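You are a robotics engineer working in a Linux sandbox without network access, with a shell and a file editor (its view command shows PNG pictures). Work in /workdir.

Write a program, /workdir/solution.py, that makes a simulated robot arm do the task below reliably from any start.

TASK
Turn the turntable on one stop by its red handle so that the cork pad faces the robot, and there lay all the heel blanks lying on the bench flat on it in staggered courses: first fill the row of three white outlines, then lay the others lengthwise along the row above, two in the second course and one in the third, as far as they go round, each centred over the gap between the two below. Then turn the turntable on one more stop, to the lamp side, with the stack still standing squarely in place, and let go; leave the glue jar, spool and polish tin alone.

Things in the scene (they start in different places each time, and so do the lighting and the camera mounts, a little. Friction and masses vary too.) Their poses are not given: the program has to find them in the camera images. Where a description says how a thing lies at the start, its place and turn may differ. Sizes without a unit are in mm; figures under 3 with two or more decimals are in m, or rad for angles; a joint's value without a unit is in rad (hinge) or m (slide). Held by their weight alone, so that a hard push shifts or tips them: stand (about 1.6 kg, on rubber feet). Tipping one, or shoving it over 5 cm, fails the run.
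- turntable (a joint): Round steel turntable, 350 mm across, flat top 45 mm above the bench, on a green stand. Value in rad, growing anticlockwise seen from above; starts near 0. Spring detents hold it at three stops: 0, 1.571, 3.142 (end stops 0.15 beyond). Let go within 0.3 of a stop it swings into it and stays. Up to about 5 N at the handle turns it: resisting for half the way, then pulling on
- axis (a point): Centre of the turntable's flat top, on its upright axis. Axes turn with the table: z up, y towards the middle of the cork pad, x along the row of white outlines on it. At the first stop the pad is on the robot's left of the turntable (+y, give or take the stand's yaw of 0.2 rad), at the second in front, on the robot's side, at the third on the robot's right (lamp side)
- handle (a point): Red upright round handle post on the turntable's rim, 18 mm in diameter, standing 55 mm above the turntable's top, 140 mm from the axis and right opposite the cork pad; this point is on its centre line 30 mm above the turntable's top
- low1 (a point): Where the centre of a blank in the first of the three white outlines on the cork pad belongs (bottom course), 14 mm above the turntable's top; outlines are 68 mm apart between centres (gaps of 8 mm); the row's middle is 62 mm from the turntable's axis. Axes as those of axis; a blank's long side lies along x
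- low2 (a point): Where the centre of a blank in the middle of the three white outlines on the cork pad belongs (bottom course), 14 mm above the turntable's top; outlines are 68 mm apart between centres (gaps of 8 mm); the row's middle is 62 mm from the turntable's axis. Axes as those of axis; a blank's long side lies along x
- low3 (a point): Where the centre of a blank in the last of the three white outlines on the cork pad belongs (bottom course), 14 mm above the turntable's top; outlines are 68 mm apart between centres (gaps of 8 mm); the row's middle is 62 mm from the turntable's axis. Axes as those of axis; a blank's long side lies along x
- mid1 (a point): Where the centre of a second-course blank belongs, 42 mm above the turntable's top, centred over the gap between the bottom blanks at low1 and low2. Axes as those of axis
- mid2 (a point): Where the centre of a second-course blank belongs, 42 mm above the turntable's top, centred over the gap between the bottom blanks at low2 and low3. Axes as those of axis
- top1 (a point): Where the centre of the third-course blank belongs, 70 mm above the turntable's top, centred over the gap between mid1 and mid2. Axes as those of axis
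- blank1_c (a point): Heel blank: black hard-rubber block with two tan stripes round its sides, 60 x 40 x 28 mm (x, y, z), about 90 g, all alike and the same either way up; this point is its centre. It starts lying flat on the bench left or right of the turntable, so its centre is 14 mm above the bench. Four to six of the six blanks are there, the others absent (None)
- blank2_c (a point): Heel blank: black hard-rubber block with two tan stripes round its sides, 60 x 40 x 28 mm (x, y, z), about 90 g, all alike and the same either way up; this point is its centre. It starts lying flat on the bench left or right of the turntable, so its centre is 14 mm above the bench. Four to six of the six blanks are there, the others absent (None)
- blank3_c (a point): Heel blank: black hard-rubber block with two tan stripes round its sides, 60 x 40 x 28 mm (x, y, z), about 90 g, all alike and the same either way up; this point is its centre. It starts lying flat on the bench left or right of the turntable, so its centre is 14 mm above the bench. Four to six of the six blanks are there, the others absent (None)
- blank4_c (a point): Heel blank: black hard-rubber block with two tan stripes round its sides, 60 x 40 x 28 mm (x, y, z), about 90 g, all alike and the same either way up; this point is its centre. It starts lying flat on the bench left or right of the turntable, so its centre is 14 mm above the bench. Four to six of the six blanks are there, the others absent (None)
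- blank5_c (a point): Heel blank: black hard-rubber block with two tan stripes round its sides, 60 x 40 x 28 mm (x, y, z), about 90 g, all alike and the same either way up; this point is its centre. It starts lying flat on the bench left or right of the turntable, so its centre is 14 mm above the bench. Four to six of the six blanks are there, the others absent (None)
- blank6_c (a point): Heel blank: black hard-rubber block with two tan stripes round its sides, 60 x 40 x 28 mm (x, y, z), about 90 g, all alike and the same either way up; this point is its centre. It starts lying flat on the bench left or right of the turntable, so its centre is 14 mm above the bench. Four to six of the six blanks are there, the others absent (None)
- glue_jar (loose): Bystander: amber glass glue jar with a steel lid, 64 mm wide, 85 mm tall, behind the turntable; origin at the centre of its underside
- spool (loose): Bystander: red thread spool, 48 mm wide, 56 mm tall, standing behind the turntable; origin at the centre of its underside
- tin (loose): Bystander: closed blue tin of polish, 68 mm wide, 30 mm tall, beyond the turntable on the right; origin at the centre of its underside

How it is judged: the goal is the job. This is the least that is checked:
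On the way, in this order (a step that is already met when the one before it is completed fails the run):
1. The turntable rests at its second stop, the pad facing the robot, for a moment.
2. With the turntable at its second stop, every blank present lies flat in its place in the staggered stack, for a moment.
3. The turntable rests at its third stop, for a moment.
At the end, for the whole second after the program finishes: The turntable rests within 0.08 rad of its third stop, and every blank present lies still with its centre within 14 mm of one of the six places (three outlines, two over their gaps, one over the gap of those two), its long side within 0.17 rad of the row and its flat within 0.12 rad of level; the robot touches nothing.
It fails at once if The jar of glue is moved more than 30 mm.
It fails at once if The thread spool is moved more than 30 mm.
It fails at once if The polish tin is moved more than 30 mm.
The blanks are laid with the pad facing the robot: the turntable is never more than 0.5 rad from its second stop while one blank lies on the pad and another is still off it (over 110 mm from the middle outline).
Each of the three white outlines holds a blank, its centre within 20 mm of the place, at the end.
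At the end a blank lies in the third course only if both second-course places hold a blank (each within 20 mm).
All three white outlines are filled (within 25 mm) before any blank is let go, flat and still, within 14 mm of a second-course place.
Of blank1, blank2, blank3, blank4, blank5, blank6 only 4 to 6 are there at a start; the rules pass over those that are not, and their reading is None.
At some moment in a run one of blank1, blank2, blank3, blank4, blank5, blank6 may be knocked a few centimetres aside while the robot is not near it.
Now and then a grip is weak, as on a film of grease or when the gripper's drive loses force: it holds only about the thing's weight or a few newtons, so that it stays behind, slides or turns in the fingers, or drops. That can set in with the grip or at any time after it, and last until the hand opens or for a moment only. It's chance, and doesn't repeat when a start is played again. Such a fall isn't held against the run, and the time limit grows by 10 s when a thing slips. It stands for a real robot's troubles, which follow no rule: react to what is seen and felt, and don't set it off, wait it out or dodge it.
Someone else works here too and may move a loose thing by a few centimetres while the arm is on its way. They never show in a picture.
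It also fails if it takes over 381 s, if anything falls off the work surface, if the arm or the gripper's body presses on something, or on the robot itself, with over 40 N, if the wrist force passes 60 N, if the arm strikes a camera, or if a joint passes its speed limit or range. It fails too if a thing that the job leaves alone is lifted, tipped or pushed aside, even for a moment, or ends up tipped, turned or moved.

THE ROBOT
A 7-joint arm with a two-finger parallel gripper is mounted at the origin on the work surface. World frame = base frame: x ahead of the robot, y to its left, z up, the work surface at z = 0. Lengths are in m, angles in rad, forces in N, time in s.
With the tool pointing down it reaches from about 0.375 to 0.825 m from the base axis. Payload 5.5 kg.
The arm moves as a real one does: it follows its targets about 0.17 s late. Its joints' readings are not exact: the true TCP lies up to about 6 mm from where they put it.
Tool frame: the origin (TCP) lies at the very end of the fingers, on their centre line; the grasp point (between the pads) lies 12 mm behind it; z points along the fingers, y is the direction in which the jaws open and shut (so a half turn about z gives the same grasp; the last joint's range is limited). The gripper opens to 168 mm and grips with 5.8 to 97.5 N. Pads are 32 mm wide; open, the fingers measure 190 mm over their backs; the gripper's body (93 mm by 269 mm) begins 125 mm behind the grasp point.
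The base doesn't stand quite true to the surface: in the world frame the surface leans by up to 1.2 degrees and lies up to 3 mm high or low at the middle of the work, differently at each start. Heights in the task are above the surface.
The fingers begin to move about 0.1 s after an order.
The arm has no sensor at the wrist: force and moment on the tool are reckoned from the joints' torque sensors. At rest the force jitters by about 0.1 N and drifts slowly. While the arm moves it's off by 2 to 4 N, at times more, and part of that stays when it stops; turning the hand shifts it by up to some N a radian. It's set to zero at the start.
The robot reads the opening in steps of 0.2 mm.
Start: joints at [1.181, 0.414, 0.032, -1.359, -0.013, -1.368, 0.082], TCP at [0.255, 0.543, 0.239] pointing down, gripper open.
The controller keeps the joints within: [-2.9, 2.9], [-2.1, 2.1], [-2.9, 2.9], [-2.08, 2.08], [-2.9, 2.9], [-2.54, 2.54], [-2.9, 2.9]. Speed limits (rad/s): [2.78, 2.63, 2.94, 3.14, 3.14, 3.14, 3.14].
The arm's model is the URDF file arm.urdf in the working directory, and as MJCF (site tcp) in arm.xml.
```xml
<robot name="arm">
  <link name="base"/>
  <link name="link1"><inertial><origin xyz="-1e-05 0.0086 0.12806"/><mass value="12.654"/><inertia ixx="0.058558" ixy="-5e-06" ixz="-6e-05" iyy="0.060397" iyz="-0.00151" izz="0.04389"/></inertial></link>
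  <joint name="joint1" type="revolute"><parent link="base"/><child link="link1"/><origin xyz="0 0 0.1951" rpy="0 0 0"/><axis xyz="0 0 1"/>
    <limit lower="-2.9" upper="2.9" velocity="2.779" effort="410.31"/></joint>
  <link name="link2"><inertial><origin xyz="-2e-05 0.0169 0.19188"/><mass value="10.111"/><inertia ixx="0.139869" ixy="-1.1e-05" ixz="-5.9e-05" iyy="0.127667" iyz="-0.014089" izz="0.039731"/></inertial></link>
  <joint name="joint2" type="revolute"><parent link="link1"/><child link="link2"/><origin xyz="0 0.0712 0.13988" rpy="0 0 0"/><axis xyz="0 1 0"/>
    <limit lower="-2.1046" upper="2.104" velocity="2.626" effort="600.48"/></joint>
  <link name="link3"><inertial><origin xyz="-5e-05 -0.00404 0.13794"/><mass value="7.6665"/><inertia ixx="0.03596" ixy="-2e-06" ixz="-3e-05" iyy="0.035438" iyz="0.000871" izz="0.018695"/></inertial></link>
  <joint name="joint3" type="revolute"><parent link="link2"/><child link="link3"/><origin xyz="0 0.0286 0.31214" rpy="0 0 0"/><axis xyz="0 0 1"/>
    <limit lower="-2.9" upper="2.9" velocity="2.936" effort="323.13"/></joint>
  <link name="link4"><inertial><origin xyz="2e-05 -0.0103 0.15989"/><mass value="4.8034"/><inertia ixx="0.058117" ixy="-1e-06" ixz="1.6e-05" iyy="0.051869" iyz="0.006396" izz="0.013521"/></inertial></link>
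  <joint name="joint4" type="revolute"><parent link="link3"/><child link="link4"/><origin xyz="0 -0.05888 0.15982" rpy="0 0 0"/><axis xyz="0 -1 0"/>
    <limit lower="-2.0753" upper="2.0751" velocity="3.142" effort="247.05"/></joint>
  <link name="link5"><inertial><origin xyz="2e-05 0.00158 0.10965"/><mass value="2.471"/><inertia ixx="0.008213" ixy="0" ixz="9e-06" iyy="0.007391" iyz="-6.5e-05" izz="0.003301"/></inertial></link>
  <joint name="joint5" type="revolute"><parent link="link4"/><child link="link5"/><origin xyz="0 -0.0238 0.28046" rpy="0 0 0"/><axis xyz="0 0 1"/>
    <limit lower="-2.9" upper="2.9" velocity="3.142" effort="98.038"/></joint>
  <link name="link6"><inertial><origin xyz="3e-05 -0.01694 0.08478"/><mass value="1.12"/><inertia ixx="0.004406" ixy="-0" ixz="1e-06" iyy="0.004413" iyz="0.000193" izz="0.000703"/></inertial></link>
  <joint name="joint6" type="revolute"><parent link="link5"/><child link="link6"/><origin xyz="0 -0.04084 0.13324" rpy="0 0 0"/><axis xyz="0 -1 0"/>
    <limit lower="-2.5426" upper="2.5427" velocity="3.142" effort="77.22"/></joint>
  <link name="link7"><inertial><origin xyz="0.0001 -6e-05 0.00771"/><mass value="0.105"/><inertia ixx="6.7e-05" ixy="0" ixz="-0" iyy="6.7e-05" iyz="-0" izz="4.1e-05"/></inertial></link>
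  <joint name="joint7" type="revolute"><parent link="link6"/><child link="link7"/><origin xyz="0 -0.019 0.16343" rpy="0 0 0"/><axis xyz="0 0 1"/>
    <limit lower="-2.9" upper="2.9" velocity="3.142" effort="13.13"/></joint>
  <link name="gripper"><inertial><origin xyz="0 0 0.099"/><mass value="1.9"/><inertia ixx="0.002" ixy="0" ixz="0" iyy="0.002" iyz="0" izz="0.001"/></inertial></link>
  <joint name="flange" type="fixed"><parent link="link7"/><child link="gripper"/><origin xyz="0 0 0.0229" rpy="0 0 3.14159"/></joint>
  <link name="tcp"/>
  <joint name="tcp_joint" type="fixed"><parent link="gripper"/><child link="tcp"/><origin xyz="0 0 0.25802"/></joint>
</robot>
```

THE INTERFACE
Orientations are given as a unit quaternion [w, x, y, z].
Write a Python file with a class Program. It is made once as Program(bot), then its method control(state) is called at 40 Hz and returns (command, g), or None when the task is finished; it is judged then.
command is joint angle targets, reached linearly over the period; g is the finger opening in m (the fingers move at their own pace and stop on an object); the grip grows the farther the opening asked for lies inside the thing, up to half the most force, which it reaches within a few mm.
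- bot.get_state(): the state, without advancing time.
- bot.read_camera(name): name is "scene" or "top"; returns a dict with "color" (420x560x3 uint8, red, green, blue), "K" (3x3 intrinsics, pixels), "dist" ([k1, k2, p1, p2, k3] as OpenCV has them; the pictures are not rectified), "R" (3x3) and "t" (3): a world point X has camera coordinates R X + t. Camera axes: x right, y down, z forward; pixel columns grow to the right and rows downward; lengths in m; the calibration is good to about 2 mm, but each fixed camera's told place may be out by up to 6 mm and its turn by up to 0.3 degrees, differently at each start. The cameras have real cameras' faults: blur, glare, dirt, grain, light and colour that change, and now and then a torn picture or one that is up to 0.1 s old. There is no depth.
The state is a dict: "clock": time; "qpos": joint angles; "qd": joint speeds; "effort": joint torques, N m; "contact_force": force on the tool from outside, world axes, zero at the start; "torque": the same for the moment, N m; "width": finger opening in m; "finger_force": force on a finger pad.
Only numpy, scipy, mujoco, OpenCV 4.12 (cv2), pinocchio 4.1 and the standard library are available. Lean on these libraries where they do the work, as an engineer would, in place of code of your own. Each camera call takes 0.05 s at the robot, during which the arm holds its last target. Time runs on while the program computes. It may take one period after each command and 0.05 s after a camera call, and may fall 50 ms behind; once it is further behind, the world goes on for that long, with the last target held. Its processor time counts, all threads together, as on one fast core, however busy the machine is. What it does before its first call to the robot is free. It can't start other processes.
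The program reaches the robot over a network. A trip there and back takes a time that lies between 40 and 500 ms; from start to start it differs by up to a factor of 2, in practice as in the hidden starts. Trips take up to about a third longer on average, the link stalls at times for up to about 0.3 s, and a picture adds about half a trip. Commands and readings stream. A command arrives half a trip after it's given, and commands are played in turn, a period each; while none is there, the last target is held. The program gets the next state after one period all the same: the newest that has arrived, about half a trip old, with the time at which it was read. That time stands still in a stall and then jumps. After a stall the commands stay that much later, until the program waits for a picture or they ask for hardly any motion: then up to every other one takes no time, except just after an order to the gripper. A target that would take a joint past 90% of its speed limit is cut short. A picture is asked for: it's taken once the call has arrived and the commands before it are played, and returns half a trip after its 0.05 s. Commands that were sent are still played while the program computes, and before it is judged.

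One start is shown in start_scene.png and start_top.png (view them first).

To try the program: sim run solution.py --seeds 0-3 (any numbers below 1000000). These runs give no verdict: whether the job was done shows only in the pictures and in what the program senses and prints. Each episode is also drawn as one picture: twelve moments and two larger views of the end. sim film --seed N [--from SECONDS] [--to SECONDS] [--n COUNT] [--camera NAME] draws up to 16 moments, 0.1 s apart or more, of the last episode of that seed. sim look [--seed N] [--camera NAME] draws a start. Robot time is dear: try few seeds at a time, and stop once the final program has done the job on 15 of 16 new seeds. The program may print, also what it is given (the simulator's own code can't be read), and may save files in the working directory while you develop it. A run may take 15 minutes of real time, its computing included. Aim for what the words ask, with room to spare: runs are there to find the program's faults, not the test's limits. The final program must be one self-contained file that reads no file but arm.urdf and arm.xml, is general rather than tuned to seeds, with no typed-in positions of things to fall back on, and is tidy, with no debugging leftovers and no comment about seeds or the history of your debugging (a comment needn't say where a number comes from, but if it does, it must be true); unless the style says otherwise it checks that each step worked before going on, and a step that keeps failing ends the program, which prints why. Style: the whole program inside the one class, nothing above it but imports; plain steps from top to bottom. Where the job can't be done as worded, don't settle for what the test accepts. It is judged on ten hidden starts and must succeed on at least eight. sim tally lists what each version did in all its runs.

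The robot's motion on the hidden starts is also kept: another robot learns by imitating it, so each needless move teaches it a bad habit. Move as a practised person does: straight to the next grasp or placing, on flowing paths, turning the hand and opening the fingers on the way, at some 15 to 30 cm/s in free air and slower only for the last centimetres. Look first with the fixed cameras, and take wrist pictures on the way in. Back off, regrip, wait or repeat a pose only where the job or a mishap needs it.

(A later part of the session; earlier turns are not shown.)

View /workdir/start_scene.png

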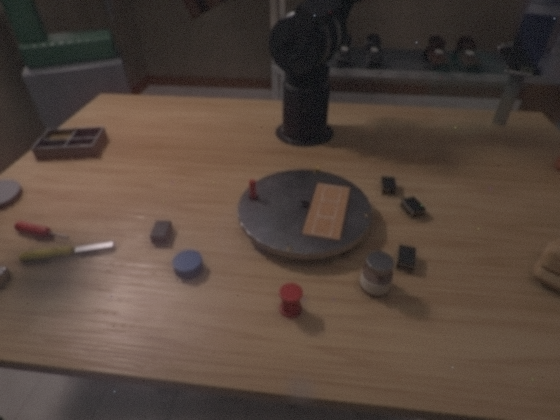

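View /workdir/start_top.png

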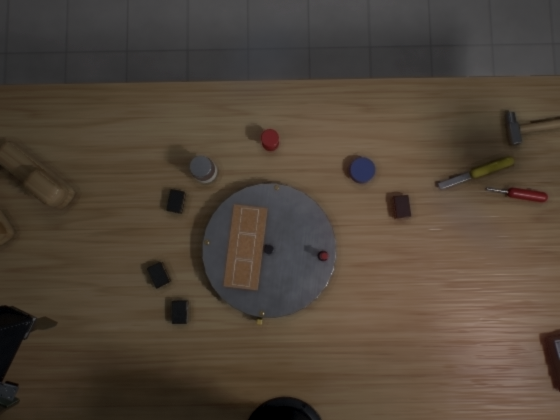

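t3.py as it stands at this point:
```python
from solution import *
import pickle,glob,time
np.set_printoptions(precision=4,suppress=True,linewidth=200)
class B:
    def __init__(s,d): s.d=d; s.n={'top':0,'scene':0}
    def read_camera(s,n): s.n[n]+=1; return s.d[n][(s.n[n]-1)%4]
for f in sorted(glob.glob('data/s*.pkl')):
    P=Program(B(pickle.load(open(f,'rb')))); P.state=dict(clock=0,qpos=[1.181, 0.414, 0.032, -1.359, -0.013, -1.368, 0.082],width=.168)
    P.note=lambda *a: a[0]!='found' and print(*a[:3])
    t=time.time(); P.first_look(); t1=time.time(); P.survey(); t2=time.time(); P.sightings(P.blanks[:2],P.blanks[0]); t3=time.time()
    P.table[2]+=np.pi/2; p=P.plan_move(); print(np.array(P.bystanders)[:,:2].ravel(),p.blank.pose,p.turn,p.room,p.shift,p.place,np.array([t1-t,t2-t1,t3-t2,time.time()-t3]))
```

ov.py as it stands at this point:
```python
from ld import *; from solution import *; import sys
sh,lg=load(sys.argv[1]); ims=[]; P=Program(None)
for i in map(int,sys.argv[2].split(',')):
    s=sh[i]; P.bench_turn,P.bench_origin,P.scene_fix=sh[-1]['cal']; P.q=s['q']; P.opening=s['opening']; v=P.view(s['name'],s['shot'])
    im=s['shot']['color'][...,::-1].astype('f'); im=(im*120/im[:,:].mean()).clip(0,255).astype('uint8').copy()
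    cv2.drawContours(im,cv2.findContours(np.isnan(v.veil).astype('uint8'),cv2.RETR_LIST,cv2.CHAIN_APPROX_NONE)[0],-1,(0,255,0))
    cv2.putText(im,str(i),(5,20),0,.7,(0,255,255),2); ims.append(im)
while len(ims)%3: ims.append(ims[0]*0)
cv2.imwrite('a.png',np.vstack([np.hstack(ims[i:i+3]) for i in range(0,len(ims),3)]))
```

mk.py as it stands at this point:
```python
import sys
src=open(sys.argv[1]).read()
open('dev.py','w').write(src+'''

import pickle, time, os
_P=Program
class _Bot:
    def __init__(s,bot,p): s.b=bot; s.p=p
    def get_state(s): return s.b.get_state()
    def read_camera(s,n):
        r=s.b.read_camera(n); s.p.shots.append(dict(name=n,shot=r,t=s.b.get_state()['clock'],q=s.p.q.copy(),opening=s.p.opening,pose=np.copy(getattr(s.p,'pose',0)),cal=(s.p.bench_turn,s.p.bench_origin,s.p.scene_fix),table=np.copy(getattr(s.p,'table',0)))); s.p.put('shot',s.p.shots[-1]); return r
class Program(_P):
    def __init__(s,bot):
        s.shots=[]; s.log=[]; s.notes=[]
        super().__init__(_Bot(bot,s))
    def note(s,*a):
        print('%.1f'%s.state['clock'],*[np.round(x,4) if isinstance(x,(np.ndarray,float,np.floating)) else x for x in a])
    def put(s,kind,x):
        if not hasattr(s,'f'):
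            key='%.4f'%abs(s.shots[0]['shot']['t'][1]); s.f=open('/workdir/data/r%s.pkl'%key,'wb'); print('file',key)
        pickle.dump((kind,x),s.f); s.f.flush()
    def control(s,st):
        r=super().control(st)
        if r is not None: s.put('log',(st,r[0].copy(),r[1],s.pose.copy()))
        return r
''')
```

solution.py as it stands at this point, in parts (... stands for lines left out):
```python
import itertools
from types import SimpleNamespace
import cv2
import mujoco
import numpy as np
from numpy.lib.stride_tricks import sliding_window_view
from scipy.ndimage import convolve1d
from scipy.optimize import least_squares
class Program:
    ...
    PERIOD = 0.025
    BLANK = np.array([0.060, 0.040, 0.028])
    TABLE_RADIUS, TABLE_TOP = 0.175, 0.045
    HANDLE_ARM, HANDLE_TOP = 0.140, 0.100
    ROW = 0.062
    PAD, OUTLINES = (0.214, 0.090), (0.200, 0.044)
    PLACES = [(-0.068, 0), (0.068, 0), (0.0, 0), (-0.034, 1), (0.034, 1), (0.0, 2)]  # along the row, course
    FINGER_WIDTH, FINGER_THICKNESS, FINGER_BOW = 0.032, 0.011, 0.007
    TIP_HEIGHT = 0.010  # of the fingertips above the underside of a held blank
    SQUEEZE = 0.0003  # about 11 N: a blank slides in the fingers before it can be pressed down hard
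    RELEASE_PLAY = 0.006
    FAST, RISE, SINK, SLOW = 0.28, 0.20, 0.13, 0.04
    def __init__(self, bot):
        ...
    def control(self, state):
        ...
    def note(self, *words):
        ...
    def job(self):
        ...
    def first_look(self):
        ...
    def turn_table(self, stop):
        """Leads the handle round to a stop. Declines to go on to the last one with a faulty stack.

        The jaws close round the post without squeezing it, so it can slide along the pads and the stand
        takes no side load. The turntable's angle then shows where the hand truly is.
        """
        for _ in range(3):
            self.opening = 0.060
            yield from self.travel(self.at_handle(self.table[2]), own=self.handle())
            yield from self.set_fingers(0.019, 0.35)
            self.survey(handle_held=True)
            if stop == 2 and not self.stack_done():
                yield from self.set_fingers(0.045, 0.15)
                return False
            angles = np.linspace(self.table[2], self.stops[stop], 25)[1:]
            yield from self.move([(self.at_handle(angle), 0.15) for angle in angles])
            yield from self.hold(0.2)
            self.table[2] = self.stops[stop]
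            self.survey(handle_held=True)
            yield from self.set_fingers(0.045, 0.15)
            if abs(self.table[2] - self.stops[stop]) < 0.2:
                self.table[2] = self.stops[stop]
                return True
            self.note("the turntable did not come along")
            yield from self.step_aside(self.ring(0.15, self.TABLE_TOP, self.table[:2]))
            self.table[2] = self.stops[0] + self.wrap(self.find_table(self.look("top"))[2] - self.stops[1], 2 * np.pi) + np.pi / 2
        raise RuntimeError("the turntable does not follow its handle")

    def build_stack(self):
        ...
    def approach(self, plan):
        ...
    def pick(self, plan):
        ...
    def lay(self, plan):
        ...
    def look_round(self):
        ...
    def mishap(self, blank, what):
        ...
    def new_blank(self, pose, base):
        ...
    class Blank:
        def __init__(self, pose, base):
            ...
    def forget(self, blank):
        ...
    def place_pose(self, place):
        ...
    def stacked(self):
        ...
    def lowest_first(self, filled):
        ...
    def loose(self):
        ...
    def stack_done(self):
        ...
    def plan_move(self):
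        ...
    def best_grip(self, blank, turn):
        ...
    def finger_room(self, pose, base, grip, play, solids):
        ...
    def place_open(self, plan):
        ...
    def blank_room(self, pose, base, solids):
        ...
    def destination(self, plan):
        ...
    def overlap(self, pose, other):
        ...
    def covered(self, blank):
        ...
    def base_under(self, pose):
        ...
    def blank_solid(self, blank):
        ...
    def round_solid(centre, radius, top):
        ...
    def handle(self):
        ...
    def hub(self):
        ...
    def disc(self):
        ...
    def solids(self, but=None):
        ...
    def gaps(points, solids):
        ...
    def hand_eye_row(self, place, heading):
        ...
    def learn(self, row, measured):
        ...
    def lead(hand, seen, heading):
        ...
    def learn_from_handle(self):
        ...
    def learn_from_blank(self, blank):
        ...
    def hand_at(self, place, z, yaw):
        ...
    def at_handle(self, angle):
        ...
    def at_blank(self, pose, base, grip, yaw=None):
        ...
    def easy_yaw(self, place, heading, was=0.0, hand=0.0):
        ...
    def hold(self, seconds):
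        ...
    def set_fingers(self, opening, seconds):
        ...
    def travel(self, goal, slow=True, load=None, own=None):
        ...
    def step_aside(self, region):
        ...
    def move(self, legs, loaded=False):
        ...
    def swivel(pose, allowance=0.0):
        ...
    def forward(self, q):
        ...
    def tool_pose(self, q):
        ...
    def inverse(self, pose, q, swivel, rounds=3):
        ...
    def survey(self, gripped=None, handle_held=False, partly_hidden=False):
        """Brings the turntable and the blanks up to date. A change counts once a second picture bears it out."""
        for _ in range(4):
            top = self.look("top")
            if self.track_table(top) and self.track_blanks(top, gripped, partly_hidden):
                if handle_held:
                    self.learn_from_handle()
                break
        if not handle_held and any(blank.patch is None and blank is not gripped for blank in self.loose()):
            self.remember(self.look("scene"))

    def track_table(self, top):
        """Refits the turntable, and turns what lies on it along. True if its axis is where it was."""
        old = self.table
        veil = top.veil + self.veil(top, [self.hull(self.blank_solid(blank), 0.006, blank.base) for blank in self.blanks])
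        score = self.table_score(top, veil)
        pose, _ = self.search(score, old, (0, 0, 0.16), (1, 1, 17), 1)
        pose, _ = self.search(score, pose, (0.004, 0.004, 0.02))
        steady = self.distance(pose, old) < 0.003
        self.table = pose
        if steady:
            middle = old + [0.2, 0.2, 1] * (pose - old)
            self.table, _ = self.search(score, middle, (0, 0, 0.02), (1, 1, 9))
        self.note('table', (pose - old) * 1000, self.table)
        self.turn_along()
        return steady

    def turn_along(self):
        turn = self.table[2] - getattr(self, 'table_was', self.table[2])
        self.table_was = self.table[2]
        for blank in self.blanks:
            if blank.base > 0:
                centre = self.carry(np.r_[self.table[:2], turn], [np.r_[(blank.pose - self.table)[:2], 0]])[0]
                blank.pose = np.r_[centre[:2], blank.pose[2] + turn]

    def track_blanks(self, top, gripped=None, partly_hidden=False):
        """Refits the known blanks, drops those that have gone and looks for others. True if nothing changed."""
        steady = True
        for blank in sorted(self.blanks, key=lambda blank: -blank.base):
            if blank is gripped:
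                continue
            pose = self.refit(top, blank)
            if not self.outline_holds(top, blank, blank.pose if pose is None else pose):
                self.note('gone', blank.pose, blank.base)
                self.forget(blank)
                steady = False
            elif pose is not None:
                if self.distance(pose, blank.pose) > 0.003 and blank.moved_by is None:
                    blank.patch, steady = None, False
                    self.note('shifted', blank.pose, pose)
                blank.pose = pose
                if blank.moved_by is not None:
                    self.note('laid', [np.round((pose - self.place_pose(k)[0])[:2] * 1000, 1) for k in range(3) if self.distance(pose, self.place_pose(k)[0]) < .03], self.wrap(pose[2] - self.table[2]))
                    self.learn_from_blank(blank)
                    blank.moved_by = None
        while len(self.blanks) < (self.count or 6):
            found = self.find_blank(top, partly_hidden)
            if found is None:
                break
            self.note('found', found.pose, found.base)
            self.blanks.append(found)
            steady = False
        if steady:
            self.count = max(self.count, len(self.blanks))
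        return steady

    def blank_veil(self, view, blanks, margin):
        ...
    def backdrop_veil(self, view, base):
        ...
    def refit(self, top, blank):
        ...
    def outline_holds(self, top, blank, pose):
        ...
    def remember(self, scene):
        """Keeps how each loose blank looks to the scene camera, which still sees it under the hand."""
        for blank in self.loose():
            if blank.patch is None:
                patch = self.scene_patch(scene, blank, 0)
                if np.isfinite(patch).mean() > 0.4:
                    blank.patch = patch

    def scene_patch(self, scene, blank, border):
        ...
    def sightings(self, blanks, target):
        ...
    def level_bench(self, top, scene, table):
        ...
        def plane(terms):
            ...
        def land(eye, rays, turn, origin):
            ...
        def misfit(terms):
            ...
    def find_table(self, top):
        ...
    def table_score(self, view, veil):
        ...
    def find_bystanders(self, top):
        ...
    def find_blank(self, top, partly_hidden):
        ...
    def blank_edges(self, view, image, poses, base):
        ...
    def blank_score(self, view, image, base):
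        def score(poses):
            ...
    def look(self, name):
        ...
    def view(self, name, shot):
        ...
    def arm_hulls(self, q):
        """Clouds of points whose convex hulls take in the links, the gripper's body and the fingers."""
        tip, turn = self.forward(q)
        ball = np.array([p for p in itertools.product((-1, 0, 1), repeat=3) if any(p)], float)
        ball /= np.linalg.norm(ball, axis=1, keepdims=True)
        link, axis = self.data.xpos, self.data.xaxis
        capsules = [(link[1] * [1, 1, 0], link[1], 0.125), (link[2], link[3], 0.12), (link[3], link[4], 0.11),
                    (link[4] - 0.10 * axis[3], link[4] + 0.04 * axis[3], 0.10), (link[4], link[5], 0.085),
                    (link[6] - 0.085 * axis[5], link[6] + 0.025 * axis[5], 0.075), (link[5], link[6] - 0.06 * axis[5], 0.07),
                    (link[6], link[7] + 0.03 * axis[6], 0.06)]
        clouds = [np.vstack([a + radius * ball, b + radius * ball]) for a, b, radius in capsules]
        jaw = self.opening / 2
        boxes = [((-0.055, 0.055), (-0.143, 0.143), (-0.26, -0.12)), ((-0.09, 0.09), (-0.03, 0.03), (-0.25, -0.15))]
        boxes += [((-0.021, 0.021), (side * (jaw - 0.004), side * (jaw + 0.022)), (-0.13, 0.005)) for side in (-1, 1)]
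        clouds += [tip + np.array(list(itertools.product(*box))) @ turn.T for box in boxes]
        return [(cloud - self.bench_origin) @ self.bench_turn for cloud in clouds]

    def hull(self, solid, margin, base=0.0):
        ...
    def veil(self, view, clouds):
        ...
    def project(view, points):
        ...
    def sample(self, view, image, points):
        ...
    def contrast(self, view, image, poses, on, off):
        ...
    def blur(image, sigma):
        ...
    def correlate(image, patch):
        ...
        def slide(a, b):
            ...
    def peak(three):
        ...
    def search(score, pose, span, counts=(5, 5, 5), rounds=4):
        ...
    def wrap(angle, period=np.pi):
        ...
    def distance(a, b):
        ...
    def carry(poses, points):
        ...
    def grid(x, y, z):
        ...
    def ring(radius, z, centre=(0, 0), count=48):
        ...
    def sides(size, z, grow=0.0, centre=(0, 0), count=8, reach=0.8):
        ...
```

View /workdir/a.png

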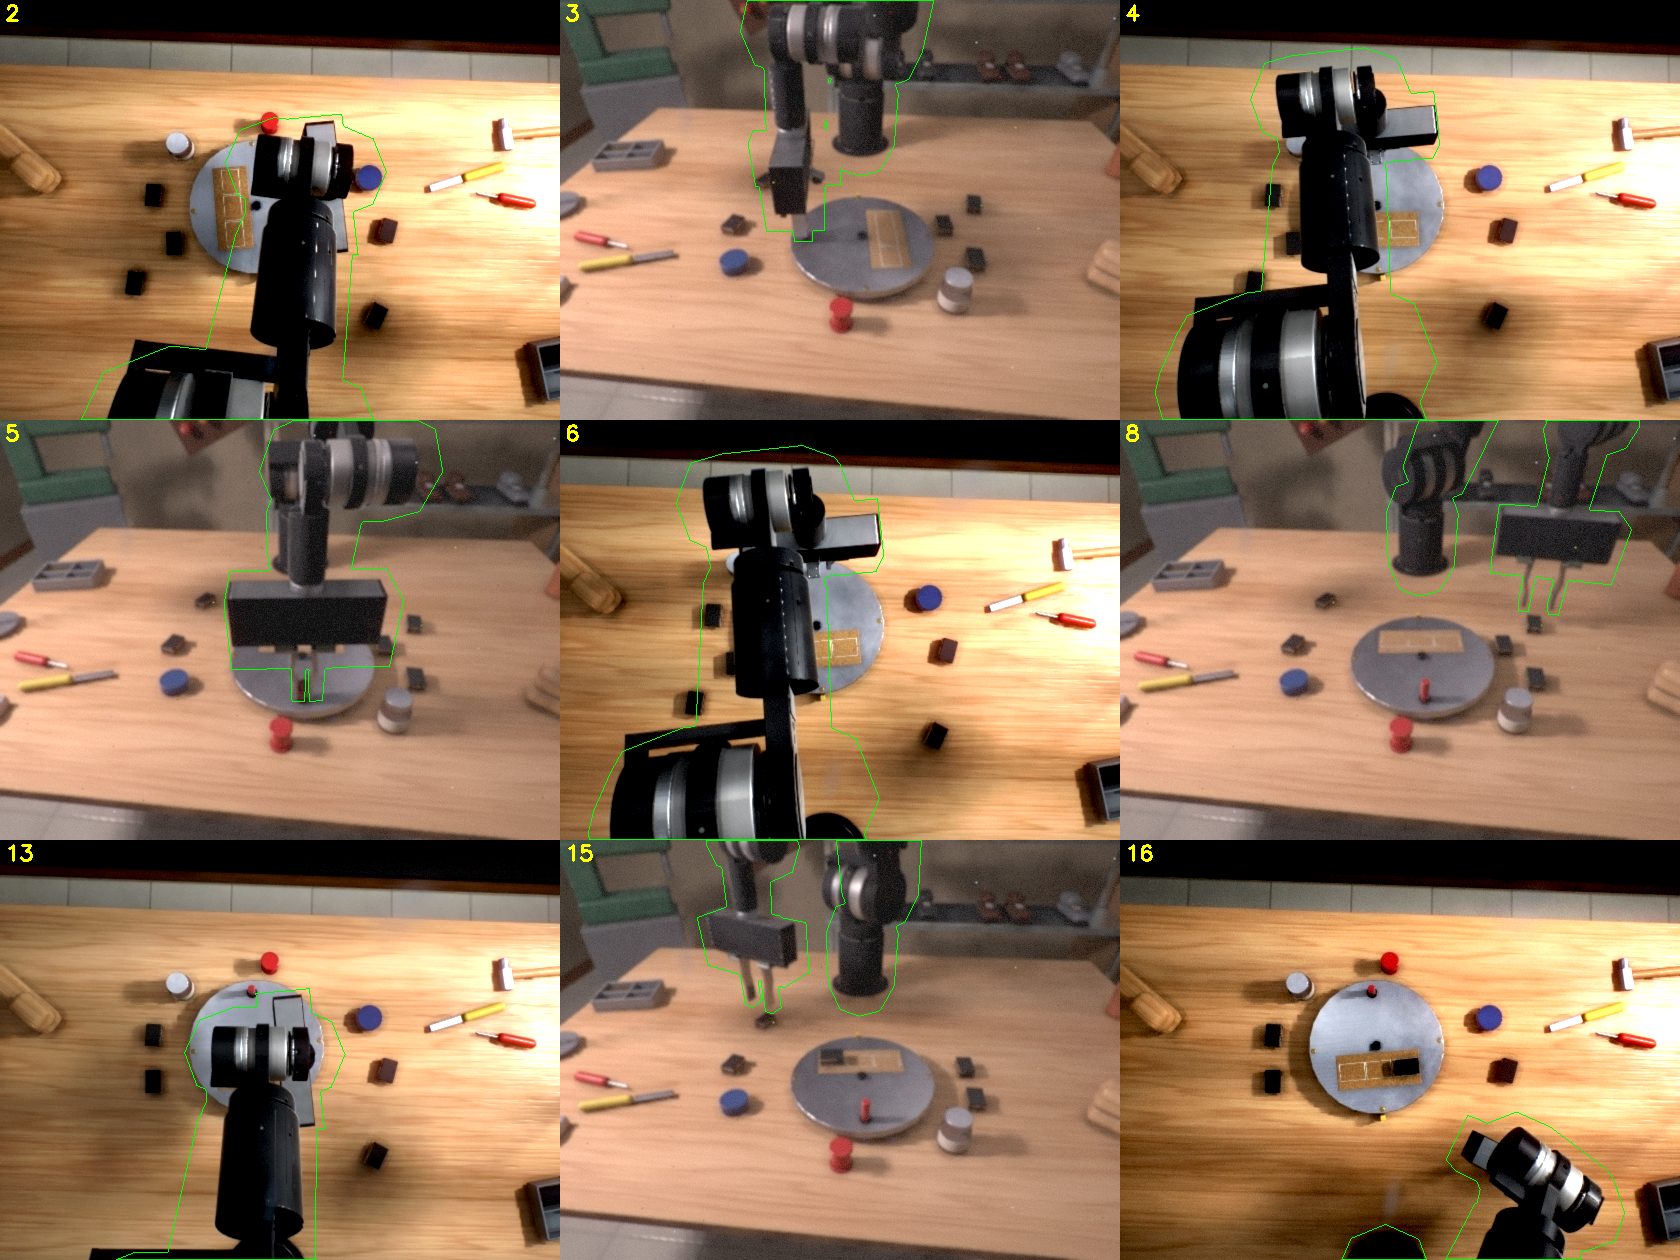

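```bash
cd /workdir; cat > ed.py <<'E'
def edit(*pairs, f='solution.py'):
    s=open(f).read()
    for a,b in pairs:
        assert s.count(a)==1,(s.count(a),a)
        s=s.replace(a,b)
    open(f,'w').write(s)
def between(a,b,new,f='solution.py'):
    s=open(f).read(); i=s.index(a); j=s.index(b,i); open(f,'w').write(s[:i]+new+s[j:])
E
python - <<'E'
from ed import *
between("        capsules = [","        clouds = [np","""        capsules = [(link[1] * [1, 1, 0], link[1], 0.125), (link[2], link[3], 0.13),
                    (link[4] - 0.12 * axis[3], link[4] + 0.02 * axis[3], 0.115), (link[4], link[5], 0.068),
                    (link[6] - 0.07 * axis[5], link[6] + 0.012 * axis[5], 0.066), (link[5], link[6] - 0.06 * axis[5], 0.062),
                    (link[6], link[7] + 0.03 * axis[6], 0.055)]
""")
between("    def track_table(","    def track_blanks(",'''    def track_table(self, top, handle_held):
        """Refits the turntable if enough of its pad shows. True if its axis is where it was."""
        veil = top.veil + self.blank_veil(top, self.blanks, 0.004)
        pad = self.carry(self.table[None], self.sides(self.PAD, self.TABLE_TOP, 0, (0, self.ROW)))
        if np.isfinite(self.sample(top, veil, pad)).mean() < (0.2 if handle_held else 0.5):
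            self.note('table hidden')
            return True
        score = self.table_score(top, veil)
        pose, _ = self.search(score, self.table, (0, 0, 0.16), (1, 1, 17), 1)
        pose, _ = self.search(score, pose, (0.004, 0.004, 0.02))
        steady = self.distance(pose, self.table) < 0.003
        self.note('table', (pose - self.table) * 1000)
        if steady:
            pose, _ = self.search(score, self.table + [0.2, 0.2, 1] * (pose - self.table), (0, 0, 0.02), (1, 1, 9))
        self.table_moved(pose)
        if steady and handle_held:
            self.learn_from_handle()
        return steady

    def table_moved(self, pose):
        """Takes the turntable, and the blanks on it, to be at a new pose."""
        turn = pose[2] - self.table[2]
        for blank in self.blanks:
            if blank.base > 0:
                centre = self.carry(np.r_[pose[:2], turn], [blank.pose - self.table])[0]
                blank.pose = np.r_[centre[:2], blank.pose[2] + turn]
        self.table = pose

''')
edit(("""            if self.track_table(top) and self.track_blanks(top, gripped, partly_hidden):
                if handle_held:
                    self.learn_from_handle()
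                break
""","""            if self.track_table(top, handle_held):
                handle_held = False
                if self.track_blanks(top, gripped, partly_hidden):
                    break
"""),
("if not handle_held and any(","if any("),
("""            self.table[2] = self.stops[stop]
            self.survey(""","""            self.table_moved(np.r_[self.table[:2], self.stops[stop]])
            self.survey("""),
("""                self.table[2] = self.stops[stop]
""","""                self.table_moved(np.r_[self.table[:2], self.stops[stop]])
"""),
("""            self.table[2] = self.stops[0] + self.wrap(self.find_table(self.look("top"))[2] - self.stops[1], 2 * np.pi) + np.pi / 2
""","""            pose = self.find_table(self.look("top"))
            self.table_moved(np.r_[pose[:2], self.stops[1] + self.wrap(pose[2] - self.stops[1], 2 * np.pi)])
"""),
("patch = self.scene_patch(scene, blank, 0)","patch = self.scene_patch(scene, blank, 16)[16:-16, 16:-16]"),
("np.isfinite(patch).mean() > 0.4","np.isfinite(patch).mean() > 0.4"),
)
E
python t3.py | grep -v table; python ov.py 0.5815 2,4,13;  python mk.py solution.py; time sim run dev.py --seeds 2,8
```

View /workdir/a.png

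```text
6 blanks found [0.5489 0.0289 0.0252] [0.0201 0.0055 0.9998]
sight True [0.1687 0.0146 0.    ]
sight False [ 0.2129 -0.0475  0.    ]
[ 0.7009 -0.224   0.7689 -0.004   0.7409  0.212 ] [0.3377 0.2784 0.1798] 0.0 0.013 0 1 [1.1673 0.1409 0.0473 0.0719]
5 blanks found [ 0.5009 -0.015  -0.1624] [0.0104 0.0176 0.9998]
sight True [ 0.2304 -0.4919  0.    ]
sight False [0.3253 0.1909 0.    ]
[ 0.6888 -0.236   0.7368  0.076   0.7528  0.256 ] [0.4268 0.2221 0.0662] 0.0 0.01 0 1 [1.5763 0.1303 0.0468 0.0726]
5 blanks found [0.5824 0.0078 0.162 ] [-0.0187  0.0005  0.9998]
sight True [-1.3829 -0.3374  0.    ]
sight False [0.4034 0.2607 0.    ]
[ 0.7144 -0.22    0.8144  0.016   0.7584  0.22  ] [ 0.3176  0.3149 -0.1066] 0.0 0.013 0 1 [1.6398 0.1294 0.0458 0.0666]
4 blanks found [ 0.5132 -0.0236 -0.1879] [0.0022 0.0134 0.9999]
sight True [-0.4037 -0.2099  0.    ]
sight False [0.2409 0.4588 0.    ]
[ 0.7491 -0.204   0.7931  0.016   0.7411  0.212 ] [0.3379 0.326  0.067 ] 0.0 0.013 0 1 [1.4006 0.0791 0.0435 0.0499]
4 blanks found [ 0.4983 -0.0183 -0.0958] [-0.006   0.0203  0.9998]
sight True [0.0727 0.0581 0.    ]
sight False [ 0.7124 -0.214   0.    ]
[ 0.7143 -0.224   0.7943 -0.004   0.7023  0.264 ] [0.4113 0.2732 0.0702] 0.0 0.013 0 1 [0.9913 0.069  0.0346 0.029 ]
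6 blanks found [ 0.506   0.0385 -0.1565] [-0.0164  0.0013  0.9999]
sight True [ 0.404  -0.2538  0.    ]
sight False [ 0.044  -0.1558  0.    ]
[ 0.71  -0.236  0.766  0.     0.75   0.244] [0.4375 0.2768 0.0586] 0.0 0.013 0 1 [1.1968 0.1514 0.0463 0.0797]
5 blanks found [ 0.5076 -0.0241 -0.0415] [-0.0132  0.0048  0.9999]
sight True [-0.2564 -0.0923  0.    ]
sight False [ 0.0436 -0.9052  0.    ]
[ 0.7075 -0.168   0.7555  0.004   0.7435  0.256 ] [ 0.3279  0.3066 -0.2346] 0.0 0.013 0 1 [1.2592 0.1237 0.0443 0.0578]
5 blanks found [ 0.5444  0.0239 -0.1225] [0.0093 0.0111 0.9999]
sight True [-0.988  -0.3017  0.    ]
sight False [ 0.32   -0.5013  0.    ]
[ 0.7484 -0.284   0.8004 -0.028   0.7284  0.24  ] [0.4991 0.2247 0.2208] 1.5707963267948966 0.013 0 1 [1.1454 0.0868 0.0354 0.0427]
seed 2: stopped at 34.83 s: the force at the wrist passed 60 N (34.83 s, 0.52 s of it while the program computed)
  peaks (forces smoothed over 0.04 s; joint_speed as a share of its limit): {'wrist_N': 63.99, 'joint_speed': 0.71}; upsets: ['blank1 was moved 19 mm at 8.9 s']
  printed:
    file 0.5883
    0.0 found [ 0.3758 -0.269  -0.1892] 0.0
    0.0 found [ 0.5353  0.2777 -0.2048] 0.0
    0.0 found [ 0.6073 -0.323  -0.1514] 0.0
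    0.0 found [ 0.4447  0.2941 -0.1146] 0.0
    0.0 found [0.4265 0.2223 0.063 ] 0.0
    0.0 table [ 0.128  0.    -0.64 ]
    0.0 5 blanks found [ 0.5009 -0.015  -0.1608] [0.0104 0.0176 0.9998] [array([ 0.376, -0.269, -0.196]), array([ 0.535,  0.278, -0.205]), array([ 0.608, -0.323, -0.151]), array([ 0.445,  0.294, -0.121]), array([0.427, 0.222, 0.063])] [(np.float64(0.6888352000000004), np.float64(-0.23599999999999982), 0, 0, 0, 0.036000000000000004, 0.03), (np.float64(0.7368352000000005), np.float64(0.07600000000000046), 0, 0, 0, 0.026000000000000002, 0.056), (np.float64(0.7528352000000005), np.float64(0.2560000000000006), 0, 0, 0, 0.034, 0.085)]
    4.9 table [ 0.48  -0.192 24.8  ]
    4.9 learn -2.8163 6.1405
    7.2 table [  2.608  -0.8   -26.4  ]
    7.2 learn 2.473 6.1367
    7.5 plan [0.4255 0.2225 0.065 ] 1 0.0 0 0.01 0.01
    9.4 sight False [15.8491 -8.2148  0.    ] 0.9779 0.6676
    9.4 sight False [ 1.2314 -0.0365  0.    ] 0.9712 0.9712
    9.4 sight True [1.106  0.1795 0.    ] 0.9895 0.9895
    9.4 sight False [16.2795 -8.3263  0.    ] 0.977 0.662
    9.4 sight False [ 1.494  -0.3357  0.    ] 0.9715 0.9715
    9.4 sight True [1.4483 0.1347 0.    ] 0.9865 0.9865
    9.4 a blank is not where it was
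    10.7 table [ -0.192   0.128 -16.32 ]
    10.7 found [ 0.5515  0.2686 -0.2192] 0.0
    10.7 table [-0.128  0.     0.   ]
    10.7 plan [0.4255 0.2225 0.065 ] 1 0.0 0 0.01 0.01
    12.0 sight False [0.7462 0.0445 0.    ] 0.9813 0.9813
    12.0 sight True [ 1.2745 -0.0498  0.    ] 0.986 0.986
    13.3 table [-0.192 -0.128  5.36 ]
    15.5 table hidden
    15.5 plan [ 0.3751 -0.2685 -0.2228] 0 0.0 0 0.013 0.013
    17.6 sight True [ 2.2672 -0.5318  0.    ] 0.9808 0.9747
    19.0 table [-0.192  0.     0.   ]
    19.0 laid [array([ 2.1, -3.3])] 0.0056
    19.0 learn 2.7433 1.8847
    19.0 learn -0.1412 2.0233
    21.5 table hidden
    21.5 plan [ 0.5516  0.2681 -0.1828] 2 0.0 0 0.013 0.013
    23.6 sight False [1.4869 2.9386 0.    ] 0.8905 0.8501
    23.6 sight True [-0.1604  0.8501  0.    ] 0.9912 0.9912
    24.9 table [ 0.    0.88 -0.64]
    24.9 laid [array([ 1. , -0.9])] 0.05
    24.9 learn -0.7398 1.2343
    24.9 learn -0.835 1.8153
    27.6 table hidden
    27.6 plan [ 0.4442  0.2928 -0.0698] 4 0.0 0 0.013 0.013
    29.4 sight True [1.2035 0.7194 0.    ] 0.9571 0.9571
    30.8 table [ -0.192   1.28  -24.24 ]
    30.8 shifted [ 0.428  -0.07   -1.7209] [ 0.4301 -0.0645 -1.6649]
    30.8 laid [array([1.3, 5.4])] 0.05
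    30.8 learn -0.2202 1.1067
    30.8 learn 7.0364 2.3776
    30.8 table [0.  0.  3.2]
    30.8 gone [ 0.4418  0.0028 -1.7177] 0.045
    30.8 found [ 0.449   0.0379 -0.4088] 0.073
    30.8 table [-0.672  0.448 -8.24 ]
    31.9 plan [ 0.4491  0.0382 -0.413 ] 2 0.0 0 0.013 0.013
    33.5 sight True [ 1.2596 -0.8706  0.    ] 0.9685 0.9685
seed 8: ran (3.88 s, 0.58 s of it while the program computed)
  peaks (forces smoothed over 0.04 s; joint_speed as a share of its limit): {'wrist_N': 0.09, 'joint_speed': 0.0}
  printed:
    file 0.5815
    0.0 found [ 0.3817  0.3464 -0.1152] 0.0
    0.0 found [ 0.3113 -0.2841 -0.4414] 0.0
    0.0 found [ 0.6118  0.3087 -0.0846] 0.0
    0.0 found [0.4863 0.2485 0.006 ] 0.0
    0.0 found [ 0.5359 -0.3139 -0.3524] 0.0
    0.0 table [ 0.128  0.128 -0.32 ]
    0.0 shifted [ 0.5359 -0.3139 -0.3524] [ 0.5389 -0.3176 -0.2124]
    0.0 table [0. 0. 0.]
    0.0 shifted [ 0.5389 -0.3176 -0.2124] [ 0.535  -0.3195 -0.3008]
    0.0 table [0. 0. 0.]
    0.0 shifted [ 0.535  -0.3195 -0.3008] [ 0.5293 -0.314  -0.3896]
    0.0 table [-0.128  0.128  1.28 ]
    0.0 shifted [ 0.5293 -0.314  -0.3896] [ 0.5382 -0.3188 -0.2776]
    0.0 0 blanks found [0.589  0.0353 0.1204] [-0.0059 -0.0024  1.    ] [array([ 0.382,  0.347, -0.092]), array([ 0.309, -0.285, -0.422]), array([ 0.612,  0.31 , -0.049]), array([0.487, 0.249, 0.062]), array([ 0.538, -0.319, -0.278])] [(np.float64(0.6730112000000006), np.float64(-0.26399999999999985), 0, 0, 0, 0.036000000000000004, 0.03), (np.float64(0.8050112000000007), np.float64(0.008000000000000396), 0, 0, 0, 0.026000000000000002, 0.056), (np.float64(0.7410112000000006), np.float64(0.2400000000000006), 0, 0, 0, 0.034, 0.085)]
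    Stopped: 0 blanks seen, where there should be four to six
seed 2 drawn, picture: /workdir/pics/film_12_2.png
2 run

real	1m9.470s
user	0m0.064s
sys	0m0.016s
```

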